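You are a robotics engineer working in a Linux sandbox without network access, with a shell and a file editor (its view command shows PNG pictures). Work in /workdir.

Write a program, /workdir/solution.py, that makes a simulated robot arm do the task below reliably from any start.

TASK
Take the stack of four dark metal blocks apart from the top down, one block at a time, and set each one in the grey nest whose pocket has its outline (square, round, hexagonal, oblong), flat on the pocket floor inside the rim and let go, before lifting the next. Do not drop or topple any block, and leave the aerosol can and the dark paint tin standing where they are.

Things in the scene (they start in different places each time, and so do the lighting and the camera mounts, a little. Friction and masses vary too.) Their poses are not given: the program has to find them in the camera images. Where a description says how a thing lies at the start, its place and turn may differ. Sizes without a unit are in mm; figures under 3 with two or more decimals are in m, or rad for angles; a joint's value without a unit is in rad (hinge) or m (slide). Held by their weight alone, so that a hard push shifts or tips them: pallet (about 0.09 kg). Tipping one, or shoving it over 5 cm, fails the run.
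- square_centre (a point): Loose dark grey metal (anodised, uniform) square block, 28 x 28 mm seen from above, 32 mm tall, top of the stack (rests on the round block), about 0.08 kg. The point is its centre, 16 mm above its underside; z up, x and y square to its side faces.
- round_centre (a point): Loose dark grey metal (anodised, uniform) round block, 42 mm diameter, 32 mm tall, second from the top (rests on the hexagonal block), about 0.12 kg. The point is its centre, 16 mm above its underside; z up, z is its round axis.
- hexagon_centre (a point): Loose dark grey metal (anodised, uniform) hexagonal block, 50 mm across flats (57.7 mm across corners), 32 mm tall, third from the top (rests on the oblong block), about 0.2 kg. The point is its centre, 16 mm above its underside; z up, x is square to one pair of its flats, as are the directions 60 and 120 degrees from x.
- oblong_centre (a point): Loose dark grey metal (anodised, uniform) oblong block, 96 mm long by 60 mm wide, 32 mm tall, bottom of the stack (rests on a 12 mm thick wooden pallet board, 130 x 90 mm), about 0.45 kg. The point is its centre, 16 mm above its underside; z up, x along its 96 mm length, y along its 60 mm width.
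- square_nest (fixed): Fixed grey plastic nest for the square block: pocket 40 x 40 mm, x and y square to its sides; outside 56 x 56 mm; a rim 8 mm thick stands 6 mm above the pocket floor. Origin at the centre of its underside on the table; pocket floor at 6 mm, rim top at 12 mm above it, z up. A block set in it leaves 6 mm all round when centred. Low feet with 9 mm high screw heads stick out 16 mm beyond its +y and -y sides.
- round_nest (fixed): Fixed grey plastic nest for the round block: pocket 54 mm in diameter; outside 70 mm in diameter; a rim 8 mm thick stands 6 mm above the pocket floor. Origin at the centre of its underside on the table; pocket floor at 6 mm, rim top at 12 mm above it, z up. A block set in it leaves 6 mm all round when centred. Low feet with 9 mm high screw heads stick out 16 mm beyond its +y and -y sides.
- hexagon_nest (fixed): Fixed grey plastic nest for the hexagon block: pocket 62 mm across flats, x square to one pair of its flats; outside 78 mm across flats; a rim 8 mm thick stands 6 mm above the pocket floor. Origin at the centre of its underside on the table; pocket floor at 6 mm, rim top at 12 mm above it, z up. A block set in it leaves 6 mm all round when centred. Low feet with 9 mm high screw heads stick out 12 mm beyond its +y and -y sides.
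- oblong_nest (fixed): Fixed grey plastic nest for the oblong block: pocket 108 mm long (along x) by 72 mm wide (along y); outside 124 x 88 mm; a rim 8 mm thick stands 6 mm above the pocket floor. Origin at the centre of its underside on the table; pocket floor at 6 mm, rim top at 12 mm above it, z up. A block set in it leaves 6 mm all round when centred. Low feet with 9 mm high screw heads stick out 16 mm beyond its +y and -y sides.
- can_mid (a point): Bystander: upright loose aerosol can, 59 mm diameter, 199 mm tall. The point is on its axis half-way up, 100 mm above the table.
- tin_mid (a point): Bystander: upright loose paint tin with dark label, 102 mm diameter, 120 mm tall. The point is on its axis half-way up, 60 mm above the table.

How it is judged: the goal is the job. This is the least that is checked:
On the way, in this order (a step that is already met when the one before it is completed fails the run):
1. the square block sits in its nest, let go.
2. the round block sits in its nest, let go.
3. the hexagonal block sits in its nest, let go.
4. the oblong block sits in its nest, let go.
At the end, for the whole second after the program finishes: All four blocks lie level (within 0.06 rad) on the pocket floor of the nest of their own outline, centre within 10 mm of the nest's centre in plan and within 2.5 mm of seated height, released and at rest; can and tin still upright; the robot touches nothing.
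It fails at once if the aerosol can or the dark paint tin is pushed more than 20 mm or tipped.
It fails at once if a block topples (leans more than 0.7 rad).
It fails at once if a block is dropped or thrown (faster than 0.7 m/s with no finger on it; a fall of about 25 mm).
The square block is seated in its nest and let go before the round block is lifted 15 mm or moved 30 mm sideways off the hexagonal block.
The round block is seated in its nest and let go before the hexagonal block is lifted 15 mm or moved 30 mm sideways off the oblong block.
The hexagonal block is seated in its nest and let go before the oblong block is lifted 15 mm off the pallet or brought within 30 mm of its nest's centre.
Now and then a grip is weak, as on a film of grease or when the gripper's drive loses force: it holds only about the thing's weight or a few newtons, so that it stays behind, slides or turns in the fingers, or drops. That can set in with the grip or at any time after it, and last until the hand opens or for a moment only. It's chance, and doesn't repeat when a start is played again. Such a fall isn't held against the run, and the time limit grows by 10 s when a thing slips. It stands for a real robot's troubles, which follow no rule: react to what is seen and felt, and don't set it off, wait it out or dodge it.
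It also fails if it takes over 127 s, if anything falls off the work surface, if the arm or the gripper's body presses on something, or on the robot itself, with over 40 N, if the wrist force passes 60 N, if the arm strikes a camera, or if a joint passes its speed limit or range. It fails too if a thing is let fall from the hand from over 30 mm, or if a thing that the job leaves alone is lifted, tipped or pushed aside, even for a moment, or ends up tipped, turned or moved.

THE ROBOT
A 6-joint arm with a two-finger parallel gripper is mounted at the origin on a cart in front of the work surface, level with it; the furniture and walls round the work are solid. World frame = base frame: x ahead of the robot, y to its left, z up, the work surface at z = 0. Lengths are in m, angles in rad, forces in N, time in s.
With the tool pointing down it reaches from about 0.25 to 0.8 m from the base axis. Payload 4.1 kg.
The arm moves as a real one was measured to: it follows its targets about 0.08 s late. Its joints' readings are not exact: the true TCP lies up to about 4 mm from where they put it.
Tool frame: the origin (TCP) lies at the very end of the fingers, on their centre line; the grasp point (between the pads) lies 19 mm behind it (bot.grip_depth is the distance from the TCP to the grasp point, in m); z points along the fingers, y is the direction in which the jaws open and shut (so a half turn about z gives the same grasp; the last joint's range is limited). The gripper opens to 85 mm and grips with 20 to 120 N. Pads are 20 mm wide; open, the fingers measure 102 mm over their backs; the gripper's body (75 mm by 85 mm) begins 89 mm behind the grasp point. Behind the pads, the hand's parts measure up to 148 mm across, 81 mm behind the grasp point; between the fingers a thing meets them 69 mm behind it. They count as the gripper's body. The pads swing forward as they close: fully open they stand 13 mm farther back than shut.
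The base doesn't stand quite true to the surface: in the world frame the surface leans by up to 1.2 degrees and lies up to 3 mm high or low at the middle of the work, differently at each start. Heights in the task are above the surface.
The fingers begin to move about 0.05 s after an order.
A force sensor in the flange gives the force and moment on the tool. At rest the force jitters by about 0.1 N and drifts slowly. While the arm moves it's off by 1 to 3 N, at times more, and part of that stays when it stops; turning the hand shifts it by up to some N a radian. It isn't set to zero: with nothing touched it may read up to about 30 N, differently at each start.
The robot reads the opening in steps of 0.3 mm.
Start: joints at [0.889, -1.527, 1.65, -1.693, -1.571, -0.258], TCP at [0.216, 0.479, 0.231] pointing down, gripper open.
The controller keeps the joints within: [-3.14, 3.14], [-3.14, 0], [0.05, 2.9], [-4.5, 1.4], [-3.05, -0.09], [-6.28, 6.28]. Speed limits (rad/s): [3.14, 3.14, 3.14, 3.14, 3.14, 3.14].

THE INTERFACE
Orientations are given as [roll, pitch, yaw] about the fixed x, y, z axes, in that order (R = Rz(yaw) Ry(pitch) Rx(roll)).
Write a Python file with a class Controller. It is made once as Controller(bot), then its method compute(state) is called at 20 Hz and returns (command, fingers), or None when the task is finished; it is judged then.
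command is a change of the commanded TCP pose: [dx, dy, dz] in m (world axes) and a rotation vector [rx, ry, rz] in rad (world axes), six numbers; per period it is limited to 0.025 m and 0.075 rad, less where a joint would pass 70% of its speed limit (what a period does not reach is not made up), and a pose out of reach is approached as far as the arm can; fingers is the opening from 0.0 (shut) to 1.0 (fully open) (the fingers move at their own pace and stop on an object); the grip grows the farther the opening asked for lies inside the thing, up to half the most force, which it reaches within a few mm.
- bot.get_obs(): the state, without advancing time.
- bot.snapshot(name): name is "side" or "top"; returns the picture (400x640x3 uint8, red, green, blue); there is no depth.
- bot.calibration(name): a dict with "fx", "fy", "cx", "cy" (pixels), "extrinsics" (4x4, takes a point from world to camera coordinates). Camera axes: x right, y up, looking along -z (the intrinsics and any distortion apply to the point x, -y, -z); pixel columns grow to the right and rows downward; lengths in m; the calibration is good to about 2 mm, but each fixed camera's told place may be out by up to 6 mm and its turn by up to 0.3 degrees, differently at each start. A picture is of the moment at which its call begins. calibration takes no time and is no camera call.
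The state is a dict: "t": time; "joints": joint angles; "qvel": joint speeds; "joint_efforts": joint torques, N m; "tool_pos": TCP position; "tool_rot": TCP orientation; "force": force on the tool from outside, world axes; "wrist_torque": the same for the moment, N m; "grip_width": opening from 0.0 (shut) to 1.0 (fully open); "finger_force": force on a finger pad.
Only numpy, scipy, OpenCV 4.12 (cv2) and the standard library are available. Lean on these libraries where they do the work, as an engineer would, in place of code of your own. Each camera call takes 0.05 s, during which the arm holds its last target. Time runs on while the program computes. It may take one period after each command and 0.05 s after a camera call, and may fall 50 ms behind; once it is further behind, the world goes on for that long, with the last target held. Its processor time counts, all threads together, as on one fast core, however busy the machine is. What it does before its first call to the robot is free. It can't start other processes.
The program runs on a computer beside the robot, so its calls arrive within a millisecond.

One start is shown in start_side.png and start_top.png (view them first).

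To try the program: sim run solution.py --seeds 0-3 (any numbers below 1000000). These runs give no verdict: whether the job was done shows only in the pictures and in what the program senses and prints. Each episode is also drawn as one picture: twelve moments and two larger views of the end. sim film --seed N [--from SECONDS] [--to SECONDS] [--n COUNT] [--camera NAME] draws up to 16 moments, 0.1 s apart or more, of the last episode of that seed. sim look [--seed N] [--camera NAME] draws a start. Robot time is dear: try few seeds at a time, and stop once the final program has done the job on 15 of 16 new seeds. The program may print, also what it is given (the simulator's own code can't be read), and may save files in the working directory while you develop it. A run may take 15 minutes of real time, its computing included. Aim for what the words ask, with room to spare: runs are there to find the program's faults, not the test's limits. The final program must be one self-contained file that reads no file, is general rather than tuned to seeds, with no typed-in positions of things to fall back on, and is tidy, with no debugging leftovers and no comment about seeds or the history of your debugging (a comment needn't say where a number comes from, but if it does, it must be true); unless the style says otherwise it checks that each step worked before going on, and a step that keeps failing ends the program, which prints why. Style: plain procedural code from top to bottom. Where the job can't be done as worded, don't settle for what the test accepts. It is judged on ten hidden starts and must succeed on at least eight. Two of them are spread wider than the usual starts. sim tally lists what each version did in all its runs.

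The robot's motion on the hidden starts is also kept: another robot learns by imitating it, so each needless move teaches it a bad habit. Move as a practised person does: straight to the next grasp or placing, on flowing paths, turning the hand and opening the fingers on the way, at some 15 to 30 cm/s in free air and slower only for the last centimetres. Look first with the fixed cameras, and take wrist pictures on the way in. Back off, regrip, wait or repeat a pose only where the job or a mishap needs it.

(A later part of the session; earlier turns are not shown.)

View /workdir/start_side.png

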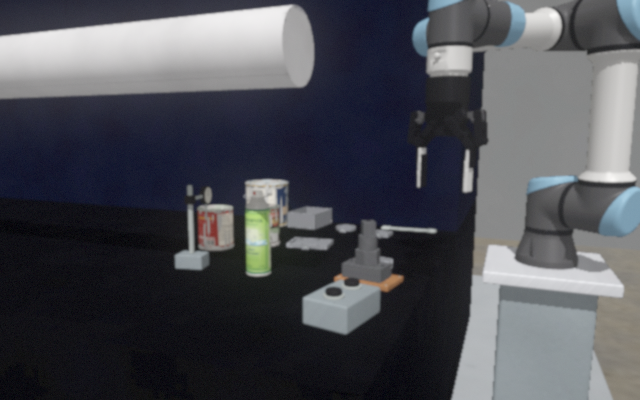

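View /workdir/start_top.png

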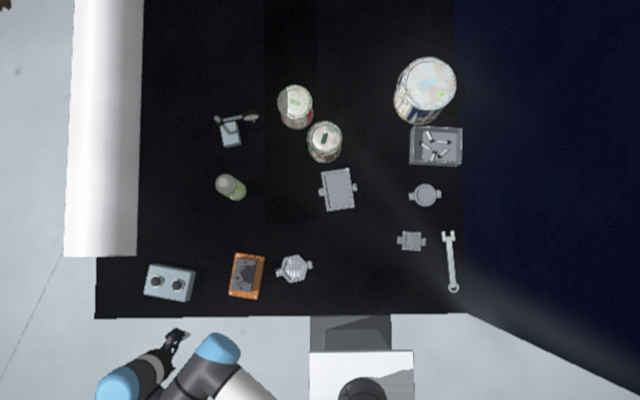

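```bash
cd /workdir; cat > ex.py <<'E'
import numpy as np, pickle, time, cv2
from scipy.spatial.transform import Rotation as R
def back(c,u,v,z):
    E=np.linalg.inv(c['extrinsics']);d=E[:3,:3]@[(u-c['cx'])/c['fx'],-(v-c['cy'])/c['fy'],-1];return E[:3,3]+d*(z-E[2,3])/d[2]
def job(b):
    cal={n:b.calibration(n) for n in('top','side')};pics=[];log=[]
    def snap():
        pics.append((b.get_obs(),b.snapshot('top'),b.snapshot('side')))
    snap();st=b.get_obs();cur=np.r_[st['tool_pos'],st['tool_rot'][2]]
    h=cv2.cvtColor(pics[0][1],cv2.COLOR_RGB2HSV);m=cv2.inRange(h,(5,100,60),(22,255,255))
    n,l,s,c=cv2.connectedComponentsWithStats(m);i=1+s[1:,4].argmax();u,v=(s[i,:2]+s[i,2:4]/2-.5)
    p=back(cal['top'],u,v,.012)
    def go(t,T,g,w=6):
        nonlocal cur
        a=cur.copy();N=int(T*20)
        for k in range(1,N+1+w):
            x=min(1,k/N);n=a+(np.array(t)-a)*(3*x*x-2*x**3);d=n-cur;cur=n
            yield [*d[:3],0,0,d[3]],g
            log.append((b.get_obs(),cur.copy(),g))
    y=.95
    yield from go([.36,.3,.22,1.147],1,1);snap()
    yield from go([.38,.1,.22,1.57],1,1);snap()
    yield from go([.40,-.05,.2,.0],1.7,1);snap()
    yield from go([p[0],p[1],.18,y],1.2,.7);snap()
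    yield from go([p[0],p[1],.116,y],.8,.7);snap()
    yield from go(cur,.6,.2);snap()
    yield from go([p[0],p[1],.17,y],.6,.2);snap()
    yield from go([.42,0,.17,y],1,.2);snap()
    yield from go([.42,0,.03,y],1,.2);snap()
    f0=b.get_obs()['force'][2]
    for k in range(50):
        yield from go(cur-[0,0,.001,0],.05,.2,0)
        if b.get_obs()['force'][2]-f0>4:break
    yield from go(cur,.2,.2);snap()
    yield from go(cur,.3,.6);snap()
    yield from go([.42,0,.1,y],.6,.6);snap()
    yield from go([.40,-.12,.18,y],1,.6);snap()
    pickle.dump(dict(cal=cal,pics=pics,log=log),open('/workdir/data/ex.pkl','wb'))
class Controller:
    def __init__(s,bot): s.j=job(bot)
    def compute(s,st): return next(s.j,None)
E
time sim run ex.py --seeds 0; cat > v2.py <<'E'
import pickle,cv2,numpy as np
np.set_printoptions(precision=4,suppress=True,linewidth=200)
d=pickle.load(open('data/ex.pkl','rb'))
g=lambda I:np.vstack([np.hstack(I[i:i+3]) for i in range(0,len(I),3)])[...,::-1]
P=[d['pics'][i] for i in (0,1,2,3,4,5,6,8,9,11,12,13)]
cv2.imwrite('z.png',g([cv2.resize(p[1][180:400,90:560],None,fx=1.4,fy=1.4) for p in P]))
cv2.imwrite('z2.png',g([cv2.resize(p[2][20:300,200:600],None,fx=1.4,fy=1.4) for p in P]))
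for s,c,gr in d['log']:
    if s['t']<1.5 or 7.4<s['t']<9.8 or 12.6<s['t']<15.5: print('%.2f'%s['t'],c[:3],s['tool_pos'],gr,'%.1f %.1f'%(s['grip_width']*85,s['finger_force']),s['force'].round(2),s['wrist_torque'].round(3))
E
python3 v2.py; ls pics
```

View /workdir/z.png

View /workdir/z2.png

```text
seed 0: ran (18.65 s)
  peaks (forces smoothed over 0.04 s; joint_speed as a share of its limit): {'wrist_N': 29.32, 'joint_speed': 0.48}
seed 0 drawn, picture: /workdir/pics/film_21_0.png
1 run
0.15 [0.2169 0.4772 0.2311] [0.216  0.4784 0.2311] 1 84.9 0.0 [  5.69  12.5  -19.74] [ 0.346 -0.298 -0.134]
0.20 [0.2199 0.4735 0.2308] [0.2169 0.4773 0.2311] 1 84.9 0.0 [  4.39  13.21 -20.07] [ 0.414 -0.237 -0.127]
0.25 [0.2246 0.4677 0.2305] [0.2192 0.4744 0.2309] 1 84.9 0.0 [  5.    13.09 -19.81] [ 0.45  -0.224 -0.109]
0.30 [0.2309 0.46   0.23  ] [0.2232 0.4694 0.2305] 1 84.9 0.0 [  4.42  13.16 -19.35] [ 0.409 -0.214 -0.123]
0.35 [0.2384 0.4506 0.2294] [0.2289 0.4625 0.2301] 1 84.9 0.0 [  5.18  14.55 -18.95] [ 0.426 -0.243 -0.117]
0.40 [0.247  0.44   0.2287] [0.2359 0.4538 0.2295] 1 84.9 0.0 [  4.6   13.   -19.12] [ 0.395 -0.26  -0.149]
0.45 [0.2565 0.4282 0.228 ] [0.2441 0.4437 0.229 ] 1 84.9 0.0 [  5.65  12.84 -19.02] [ 0.37  -0.275 -0.117]
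0.50 [0.2666 0.4157 0.2272] [0.2533 0.4324 0.2283] 1 84.9 0.0 [  5.4   12.58 -19.39] [ 0.342 -0.299 -0.123]
0.55 [0.2772 0.4026 0.2264] [0.2632 0.4203 0.2275] 1 84.9 0.0 [  5.37  12.77 -20.87] [ 0.336 -0.306 -0.121]
0.60 [0.2879 0.3893 0.2256] [0.2735 0.4074 0.2267] 1 84.9 0.0 [  4.9   12.01 -19.63] [ 0.31  -0.317 -0.125]
0.65 [0.2987 0.3759 0.2247] [0.2842 0.3942 0.2259] 1 84.9 0.0 [  5.38  13.29 -19.52] [ 0.303 -0.337 -0.124]
0.70 [0.3093 0.3628 0.2239] [0.2949 0.381  0.2251] 1 84.9 0.0 [  4.9   11.97 -19.71] [ 0.276 -0.351 -0.127]
0.75 [0.3194 0.3503 0.2231] [0.3055 0.3678 0.2243] 1 84.9 0.0 [  4.79  11.35 -18.9 ] [ 0.265 -0.367 -0.109]
0.80 [0.3289 0.3386 0.2224] [0.3158 0.3551 0.2235] 1 84.9 0.0 [  5.44  12.11 -20.09] [ 0.248 -0.389 -0.124]
0.85 [0.3375 0.3279 0.2217] [0.3254 0.3431 0.2228] 1 84.9 0.0 [  6.46  10.82 -19.66] [ 0.23  -0.415 -0.141]
0.90 [0.345  0.3186 0.2212] [0.3343 0.3321 0.222 ] 1 84.9 0.0 [  5.89  11.19 -19.94] [ 0.213 -0.41  -0.126]
0.95 [0.3512 0.3108 0.2207] [0.3421 0.3223 0.2214] 1 84.9 0.0 [  5.95  10.6  -20.2 ] [ 0.196 -0.429 -0.129]
1.00 [0.356  0.305  0.2203] [0.3488 0.314  0.221 ] 1 84.9 0.0 [  6.58  11.44 -20.53] [ 0.173 -0.435 -0.123]
1.05 [0.359  0.3013 0.2201] [0.354  0.3075 0.2205] 1 84.9 0.0 [  6.46  11.05 -19.98] [ 0.153 -0.463 -0.125]
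1.10 [0.36 0.3  0.22] [0.3576 0.3031 0.2202] 1 84.9 0.0 [  6.71  11.04 -20.12] [ 0.126 -0.48  -0.134]
1.15 [0.36 0.3  0.22] [0.3594 0.3007 0.22  ] 1 84.9 0.0 [  6.71  11.37 -20.1 ] [ 0.166 -0.44  -0.113]
1.20 [0.36 0.3  0.22] [0.36 0.3  0.22] 1 84.9 0.0 [  6.31  12.3  -20.08] [ 0.257 -0.385 -0.126]
1.25 [0.36 0.3  0.22] [0.3601 0.2999 0.22  ] 1 84.9 0.0 [  5.86  12.15 -19.99] [ 0.291 -0.36  -0.136]
1.30 [0.36 0.3  0.22] [0.3601 0.2999 0.22  ] 1 84.9 0.0 [  5.98  12.04 -19.73] [ 0.294 -0.356 -0.118]
1.35 [0.36 0.3  0.22] [0.36 0.3  0.22] 1 84.9 0.0 [  6.07  11.82 -19.59] [ 0.293 -0.351 -0.115]
1.40 [0.36 0.3  0.22] [0.36 0.3  0.22] 1 84.9 0.0 [  6.01  12.31 -19.96] [ 0.299 -0.358 -0.131]
7.45 [ 0.404  -0.1869  0.116 ] [ 0.4039 -0.1869  0.1165] 0.7 59.5 0.0 [  8.08  11.22 -19.92] [ 0.218 -0.406 -0.125]
7.50 [ 0.404  -0.1869  0.116 ] [ 0.4039 -0.1868  0.116 ] 0.7 59.5 0.0 [  8.1   11.01 -19.55] [ 0.237 -0.397 -0.122]
7.55 [ 0.404  -0.1869  0.116 ] [ 0.4039 -0.1869  0.116 ] 0.7 59.5 0.0 [  7.98  11.4  -19.2 ] [ 0.228 -0.407 -0.123]
7.60 [ 0.404  -0.1869  0.116 ] [ 0.404  -0.1869  0.116 ] 0.7 59.5 0.0 [  7.99  11.27 -19.4 ] [ 0.232 -0.4   -0.13 ]
7.65 [ 0.404  -0.1869  0.116 ] [ 0.404  -0.1869  0.116 ] 0.7 59.5 0.0 [  8.13  11.21 -19.34] [ 0.243 -0.405 -0.137]
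7.70 [ 0.404  -0.1869  0.116 ] [ 0.404  -0.1869  0.116 ] 0.7 59.5 0.0 [  8.01  11.28 -19.35] [ 0.231 -0.406 -0.133]
7.85 [ 0.404  -0.1869  0.116 ] [ 0.404  -0.1869  0.116 ] 0.2 59.5 0.0 [  7.99  11.3  -19.7 ] [ 0.232 -0.4   -0.129]
7.90 [ 0.404  -0.1869  0.116 ] [ 0.404  -0.1869  0.116 ] 0.2 53.6 0.0 [  7.97  11.53 -19.87] [ 0.217 -0.399 -0.143]
7.95 [ 0.404  -0.1869  0.116 ] [ 0.404  -0.1869  0.116 ] 0.2 46.1 0.0 [  8.32  11.52 -19.71] [ 0.225 -0.399 -0.13 ]
8.00 [ 0.404  -0.1869  0.116 ] [ 0.404 -0.187  0.116] 0.2 38.8 0.1 [  8.75  11.43 -19.13] [ 0.21  -0.521 -0.138]
8.05 [ 0.404  -0.1869  0.116 ] [ 0.4041 -0.1871  0.1162] 0.2 31.6 36.0 [ 5.64 13.2  -1.57] [ 0.726  0.456 -0.163]
8.10 [ 0.404  -0.1869  0.116 ] [ 0.4044 -0.1873  0.1166] 0.2 30.0 54.5 [  7.5   12.3  -10.43] [ 0.379 -0.104 -0.112]
8.15 [ 0.404  -0.1869  0.116 ] [ 0.4044 -0.1873  0.1166] 0.2 30.0 54.5 [  7.43  12.11 -10.23] [ 0.363 -0.145 -0.122]
8.20 [ 0.404  -0.1869  0.116 ] [ 0.4043 -0.1873  0.1166] 0.2 30.0 54.5 [  7.62  11.67 -10.52] [ 0.349 -0.146 -0.128]
8.25 [ 0.404  -0.1869  0.116 ] [ 0.4044 -0.1873  0.1166] 0.2 30.0 54.5 [  7.44  11.66 -10.06] [ 0.353 -0.143 -0.128]
8.30 [ 0.404  -0.1869  0.116 ] [ 0.4043 -0.1873  0.1166] 0.2 30.0 54.5 [  7.7   11.87 -10.73] [ 0.346 -0.164 -0.118]
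8.35 [ 0.404  -0.1869  0.116 ] [ 0.4043 -0.1872  0.1166] 0.2 30.0 54.5 [  7.28  11.71 -10.04] [ 0.347 -0.149 -0.123]
8.40 [ 0.404  -0.1869  0.116 ] [ 0.4044 -0.1873  0.1166] 0.2 30.0 54.5 [  7.44  11.55 -10.58] [ 0.374 -0.148 -0.113]
8.45 [ 0.404  -0.1869  0.116 ] [ 0.4043 -0.1873  0.1166] 0.2 30.0 54.5 [  7.6   12.06 -10.11] [ 0.354 -0.148 -0.131]
8.50 [ 0.404  -0.1869  0.116 ] [ 0.4044 -0.1873  0.1167] 0.2 30.0 54.5 [  7.74  11.98 -10.5 ] [ 0.361 -0.146 -0.125]
8.55 [ 0.404  -0.1869  0.116 ] [ 0.4044 -0.1873  0.1167] 0.2 30.0 54.5 [  7.14  11.84 -10.6 ] [ 0.357 -0.14  -0.117]
8.60 [ 0.404  -0.1869  0.116 ] [ 0.4043 -0.1873  0.1166] 0.2 30.0 54.5 [  7.39  11.82 -10.25] [ 0.36  -0.15  -0.135]
8.65 [ 0.404  -0.1869  0.116 ] [ 0.4043 -0.1873  0.1166] 0.2 30.0 54.5 [  7.55  11.59 -10.59] [ 0.345 -0.145 -0.132]
8.70 [ 0.404  -0.1869  0.116 ] [ 0.4043 -0.1873  0.1166] 0.2 30.0 54.5 [  7.61  11.9  -10.53] [ 0.343 -0.146 -0.109]
8.85 [ 0.404  -0.1869  0.1171] [ 0.4043 -0.1872  0.1167] 0.2 30.0 54.1 [  8.56  11.09 -15.73] [ 0.116 -0.514 -0.119]
8.90 [ 0.404  -0.1869  0.12  ] [ 0.404  -0.1869  0.1171] 0.2 30.0 53.9 [  7.56  11.29 -21.71] [ 0.248 -0.367 -0.126]
8.95 [ 0.404  -0.1869  0.1244] [ 0.4038 -0.1868  0.1192] 0.2 30.0 53.9 [  6.76  11.03 -21.71] [ 0.229 -0.364 -0.122]
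9.00 [ 0.404  -0.1869  0.13  ] [ 0.4038 -0.1868  0.1229] 0.2 30.0 53.9 [  7.53  10.93 -21.2 ] [ 0.224 -0.387 -0.135]
9.05 [ 0.404  -0.1869  0.1363] [ 0.4038 -0.1868  0.128 ] 0.2 30.0 53.9 [  7.2   10.77 -21.47] [ 0.218 -0.381 -0.132]
9.10 [ 0.404  -0.1869  0.143 ] [ 0.4039 -0.1868  0.134 ] 0.2 30.0 53.9 [  7.44  11.45 -21.37] [ 0.235 -0.394 -0.128]
9.15 [ 0.404  -0.1869  0.1497] [ 0.404  -0.1869  0.1405] 0.2 30.0 53.9 [  8.18  11.41 -20.75] [ 0.238 -0.401 -0.127]
9.20 [ 0.404  -0.1869  0.156 ] [ 0.404  -0.1869  0.1471] 0.2 30.0 53.9 [  7.91  10.84 -21.12] [ 0.223 -0.396 -0.137]
9.25 [ 0.404  -0.1869  0.1616] [ 0.404  -0.1869  0.1535] 0.2 30.0 53.9 [  7.82  11.33 -20.32] [ 0.23  -0.397 -0.128]
9.30 [ 0.404  -0.1869  0.166 ] [ 0.4041 -0.187   0.1594] 0.2 30.0 53.9 [  7.8   11.05 -20.73] [ 0.222 -0.407 -0.126]
9.35 [ 0.404  -0.1869  0.1689] [ 0.4041 -0.187   0.1641] 0.2 30.0 53.9 [  8.41  11.27 -20.48] [ 0.225 -0.407 -0.126]
9.40 [ 0.404  -0.1869  0.17  ] [ 0.4041 -0.187   0.1676] 0.2 30.0 53.9 [  7.54  11.1  -19.77] [ 0.213 -0.392 -0.122]
9.45 [ 0.404  -0.1869  0.17  ] [ 0.4041 -0.187   0.1694] 0.2 30.0 53.9 [  7.72  11.33 -20.2 ] [ 0.227 -0.389 -0.119]
9.50 [ 0.404  -0.1869  0.17  ] [ 0.4041 -0.187   0.1699] 0.2 30.0 53.9 [  7.6   11.2  -21.03] [ 0.214 -0.394 -0.127]
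9.55 [ 0.404  -0.1869  0.17  ] [ 0.404  -0.1869  0.17  ] 0.2 30.0 53.9 [  7.89  11.26 -20.96] [ 0.231 -0.404 -0.126]
9.60 [ 0.404  -0.1869  0.17  ] [ 0.404  -0.1869  0.17  ] 0.2 30.0 53.9 [  7.97  11.11 -20.82] [ 0.22  -0.395 -0.13 ]
9.65 [ 0.404  -0.1869  0.17  ] [ 0.404  -0.1869  0.17  ] 0.2 30.0 53.9 [  7.74  10.86 -20.77] [ 0.216 -0.388 -0.122]
9.70 [ 0.404  -0.1869  0.17  ] [ 0.404  -0.1869  0.17  ] 0.2 30.0 53.9 [  7.76  11.01 -20.82] [ 0.217 -0.393 -0.114]
12.65 [0.42  0.    0.029] [0.42   0.     0.0299] 0.2 30.0 53.9 [  7.78  11.65 -19.44] [ 0.237 -0.396 -0.133]
12.70 [0.42  0.    0.028] [0.4201 0.     0.0293] 0.2 30.0 53.9 [  7.84  11.49 -19.93] [ 0.243 -0.392 -0.129]
12.75 [0.42  0.    0.027] [ 0.42   -0.      0.0284] 0.2 30.0 53.9 [  7.31  11.38 -19.58] [ 0.241 -0.391 -0.137]
12.80 [0.42  0.    0.026] [0.42   0.     0.0274] 0.2 30.0 53.9 [  7.86  11.84 -19.94] [ 0.253 -0.408 -0.139]
12.85 [0.42  0.    0.025] [ 0.42   -0.      0.0264] 0.2 30.0 53.9 [  7.58  11.34 -19.92] [ 0.229 -0.403 -0.126]
12.90 [0.42  0.    0.024] [0.4199 0.     0.0253] 0.2 30.0 53.9 [  7.82  11.53 -19.93] [ 0.238 -0.393 -0.112]
12.95 [0.42  0.    0.023] [0.42   0.     0.0244] 0.2 30.0 53.9 [  7.59  11.04 -20.01] [ 0.239 -0.393 -0.133]
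13.00 [0.42  0.    0.022] [0.42   0.     0.0234] 0.2 30.0 53.9 [  8.05  11.09 -20.1 ] [ 0.24  -0.401 -0.123]
13.05 [0.42  0.    0.021] [ 0.42   -0.      0.0223] 0.2 30.0 53.9 [  7.94  11.15 -19.99] [ 0.235 -0.4   -0.13 ]
13.10 [0.42 0.   0.02] [0.42   0.     0.0213] 0.2 30.0 53.9 [  7.98  11.66 -20.49] [ 0.234 -0.396 -0.133]
13.15 [0.42  0.    0.019] [0.4199 0.     0.0203] 0.2 30.0 53.9 [  8.24  11.19 -20.11] [ 0.246 -0.39  -0.133]
13.20 [0.42  0.    0.018] [ 0.42   -0.      0.0194] 0.2 30.0 53.9 [  7.84  11.44 -19.72] [ 0.244 -0.375 -0.128]
13.25 [0.42  0.    0.017] [0.4199 0.     0.0183] 0.2 30.0 53.9 [  7.67  11.26 -20.05] [ 0.226 -0.39  -0.124]
13.30 [0.42  0.    0.016] [0.42   0.     0.0173] 0.2 30.0 53.9 [  7.82  10.85 -20.73] [ 0.238 -0.383 -0.125]
13.35 [0.42  0.    0.015] [0.42   0.     0.0163] 0.2 30.0 53.9 [  7.76  11.24 -19.76] [ 0.232 -0.389 -0.116]
13.40 [0.42  0.    0.014] [0.4199 0.     0.0153] 0.2 30.0 53.9 [  7.43  11.42 -20.05] [ 0.239 -0.37  -0.123]
13.45 [0.42  0.    0.013] [0.4199 0.     0.0143] 0.2 30.0 53.9 [  7.24  11.83 -19.63] [ 0.241 -0.382 -0.128]
13.50 [0.42  0.    0.012] [0.42   0.     0.0133] 0.2 30.0 53.9 [  7.6   11.58 -20.1 ] [ 0.241 -0.386 -0.129]
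13.55 [0.42  0.    0.011] [0.4199 0.0001 0.0123] 0.2 30.0 53.9 [  7.68  11.64 -20.16] [ 0.242 -0.397 -0.121]
13.60 [0.42 0.   0.01] [0.4199 0.     0.0113] 0.2 30.0 53.9 [  7.64  11.2  -20.15] [ 0.218 -0.392 -0.128]
13.65 [0.42  0.    0.009] [0.4199 0.     0.0103] 0.2 30.0 55.6 [ 3.76 11.18 -4.29] [ 0.243  0.812 -0.138]
13.70 [0.42  0.    0.009] [ 0.4206 -0.0002  0.0102] 0.2 30.0 56.4 [ 1.45 12.89 10.31] [ 0.796  1.802 -0.121]
13.75 [0.42  0.    0.009] [ 0.4209 -0.0003  0.0101] 0.2 30.0 56.3 [ 1.02 12.95 10.14] [ 0.792  1.828 -0.132]
13.80 [0.42  0.    0.009] [ 0.421  -0.0003  0.0101] 0.2 30.0 56.2 [ 1.28 12.76  9.06] [ 0.771  1.771 -0.135]
13.85 [0.42  0.    0.009] [ 0.421  -0.0003  0.0102] 0.2 30.0 56.2 [ 1.62 12.9   8.55] [ 0.77   1.771 -0.127]
13.90 [0.42  0.    0.009] [ 0.421  -0.0004  0.0101] 0.2 30.0 56.2 [ 1.57 12.76  8.48] [ 0.744  1.747 -0.123]
13.95 [0.42  0.    0.009] [ 0.421  -0.0004  0.0102] 0.2 30.0 56.2 [ 1.46 13.03  8.27] [ 0.751  1.729 -0.127]
14.00 [0.42  0.    0.009] [ 0.421  -0.0003  0.0102] 0.2 30.0 56.2 [ 1.91 12.91  8.12] [ 0.748  1.715 -0.115]
14.05 [0.42  0.    0.009] [ 0.421  -0.0003  0.0102] 0.2 30.0 56.2 [ 1.38 12.96  8.13] [ 0.748  1.717 -0.128]
14.10 [0.42  0.    0.009] [ 0.421  -0.0004  0.0102] 0.2 30.0 56.2 [ 1.5  12.93  8.52] [ 0.761  1.71  -0.131]
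14.15 [0.42  0.    0.009] [ 0.421  -0.0003  0.0101] 0.2 30.0 56.2 [ 1.56 13.08  8.29] [ 0.737  1.721 -0.122]
14.30 [0.42  0.    0.009] [ 0.421  -0.0003  0.0102] 0.6 30.0 56.2 [ 1.88 12.98  8.2 ] [ 0.75   1.703 -0.122]
14.35 [0.42  0.    0.009] [ 0.4206 -0.0002  0.0097] 0.6 36.0 0.0 [  7.94  11.22 -19.61] [ 0.24  -0.383 -0.139]
14.40 [0.42  0.    0.009] [ 0.4201 -0.      0.0092] 0.6 43.2 0.0 [  8.12  11.05 -19.81] [ 0.244 -0.374 -0.135]
14.45 [0.42  0.    0.009] [ 0.42   -0.      0.0091] 0.6 50.2 0.0 [  7.73  11.06 -19.42] [ 0.223 -0.399 -0.132]
14.50 [0.42  0.    0.009] [ 0.42  -0.     0.009] 0.6 51.0 0.0 [  7.92  11.42 -19.51] [ 0.223 -0.395 -0.137]
14.55 [0.42  0.    0.009] [ 0.42  -0.     0.009] 0.6 51.0 0.0 [  7.79  11.21 -19.39] [ 0.227 -0.398 -0.13 ]
14.60 [0.42  0.    0.009] [ 0.42  -0.     0.009] 0.6 51.0 0.0 [  8.07  11.54 -19.27] [ 0.229 -0.404 -0.115]
14.65 [0.42  0.    0.009] [ 0.42  -0.     0.009] 0.6 51.0 0.0 [  7.86  11.09 -19.56] [ 0.221 -0.389 -0.137]
14.70 [0.42  0.    0.009] [ 0.42  -0.     0.009] 0.6 51.0 0.0 [  8.06  10.88 -19.11] [ 0.232 -0.401 -0.111]
14.75 [0.42  0.    0.009] [ 0.42  -0.     0.009] 0.6 51.0 0.0 [  7.74  10.97 -19.44] [ 0.242 -0.41  -0.119]
14.80 [0.42  0.    0.009] [ 0.42  -0.     0.009] 0.6 51.0 0.0 [  7.8   10.95 -19.67] [ 0.238 -0.406 -0.128]
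14.85 [0.42  0.    0.009] [0.42  0.    0.009] 0.6 51.0 0.0 [  7.94  10.85 -19.33] [ 0.234 -0.387 -0.132]
15.00 [0.42   0.     0.0108] [ 0.4199 -0.      0.0092] 0.6 51.0 0.0 [  7.72  11.04 -20.36] [ 0.218 -0.395 -0.127]
15.05 [0.42   0.     0.0157] [0.4198 0.     0.0106] 0.6 51.0 0.0 [  7.67  10.82 -20.56] [ 0.229 -0.384 -0.122]
15.10 [0.42   0.     0.0232] [0.4196 0.0001 0.0143] 0.6 51.0 0.0 [  7.72  12.11 -21.1 ] [ 0.224 -0.377 -0.112]
15.15 [0.42   0.     0.0326] [0.4196 0.0001 0.0207] 0.6 51.0 0.0 [  6.85  11.77 -21.63] [ 0.234 -0.388 -0.129]
15.20 [0.42   0.     0.0432] [0.4197 0.0001 0.0292] 0.6 51.0 0.0 [  7.71  10.86 -21.11] [ 0.221 -0.389 -0.136]
15.25 [0.42   0.     0.0545] [0.4199 0.     0.0393] 0.6 51.0 0.0 [  7.95  11.84 -20.77] [ 0.231 -0.39  -0.138]
15.30 [0.42   0.     0.0658] [0.42   0.     0.0503] 0.6 51.0 0.0 [  7.42  11.23 -20.78] [ 0.217 -0.382 -0.12 ]
15.35 [0.42   0.     0.0764] [ 0.4201 -0.      0.0615] 0.6 51.0 0.0 [  8.05  10.69 -20.61] [ 0.235 -0.393 -0.124]
15.40 [0.42   0.     0.0858] [ 0.4202 -0.      0.0723] 0.6 51.0 0.0 [  7.85  11.18 -19.29] [ 0.231 -0.388 -0.12 ]
15.45 [0.42   0.     0.0933] [ 0.4203 -0.0001  0.0821] 0.6 51.0 0.0 [  8.38  12.12 -18.85] [ 0.236 -0.385 -0.131]
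film_21_0.png
look_1.png
look_10.png
look_11.png
look_12.png
look_13.png
look_2.png
look_3.png
look_4.png
look_5.png
look_6.png
look_7.png
look_8.png
look_9.png

real	0m41.960s
user	0m0.052s
sys	0m0.010s
```

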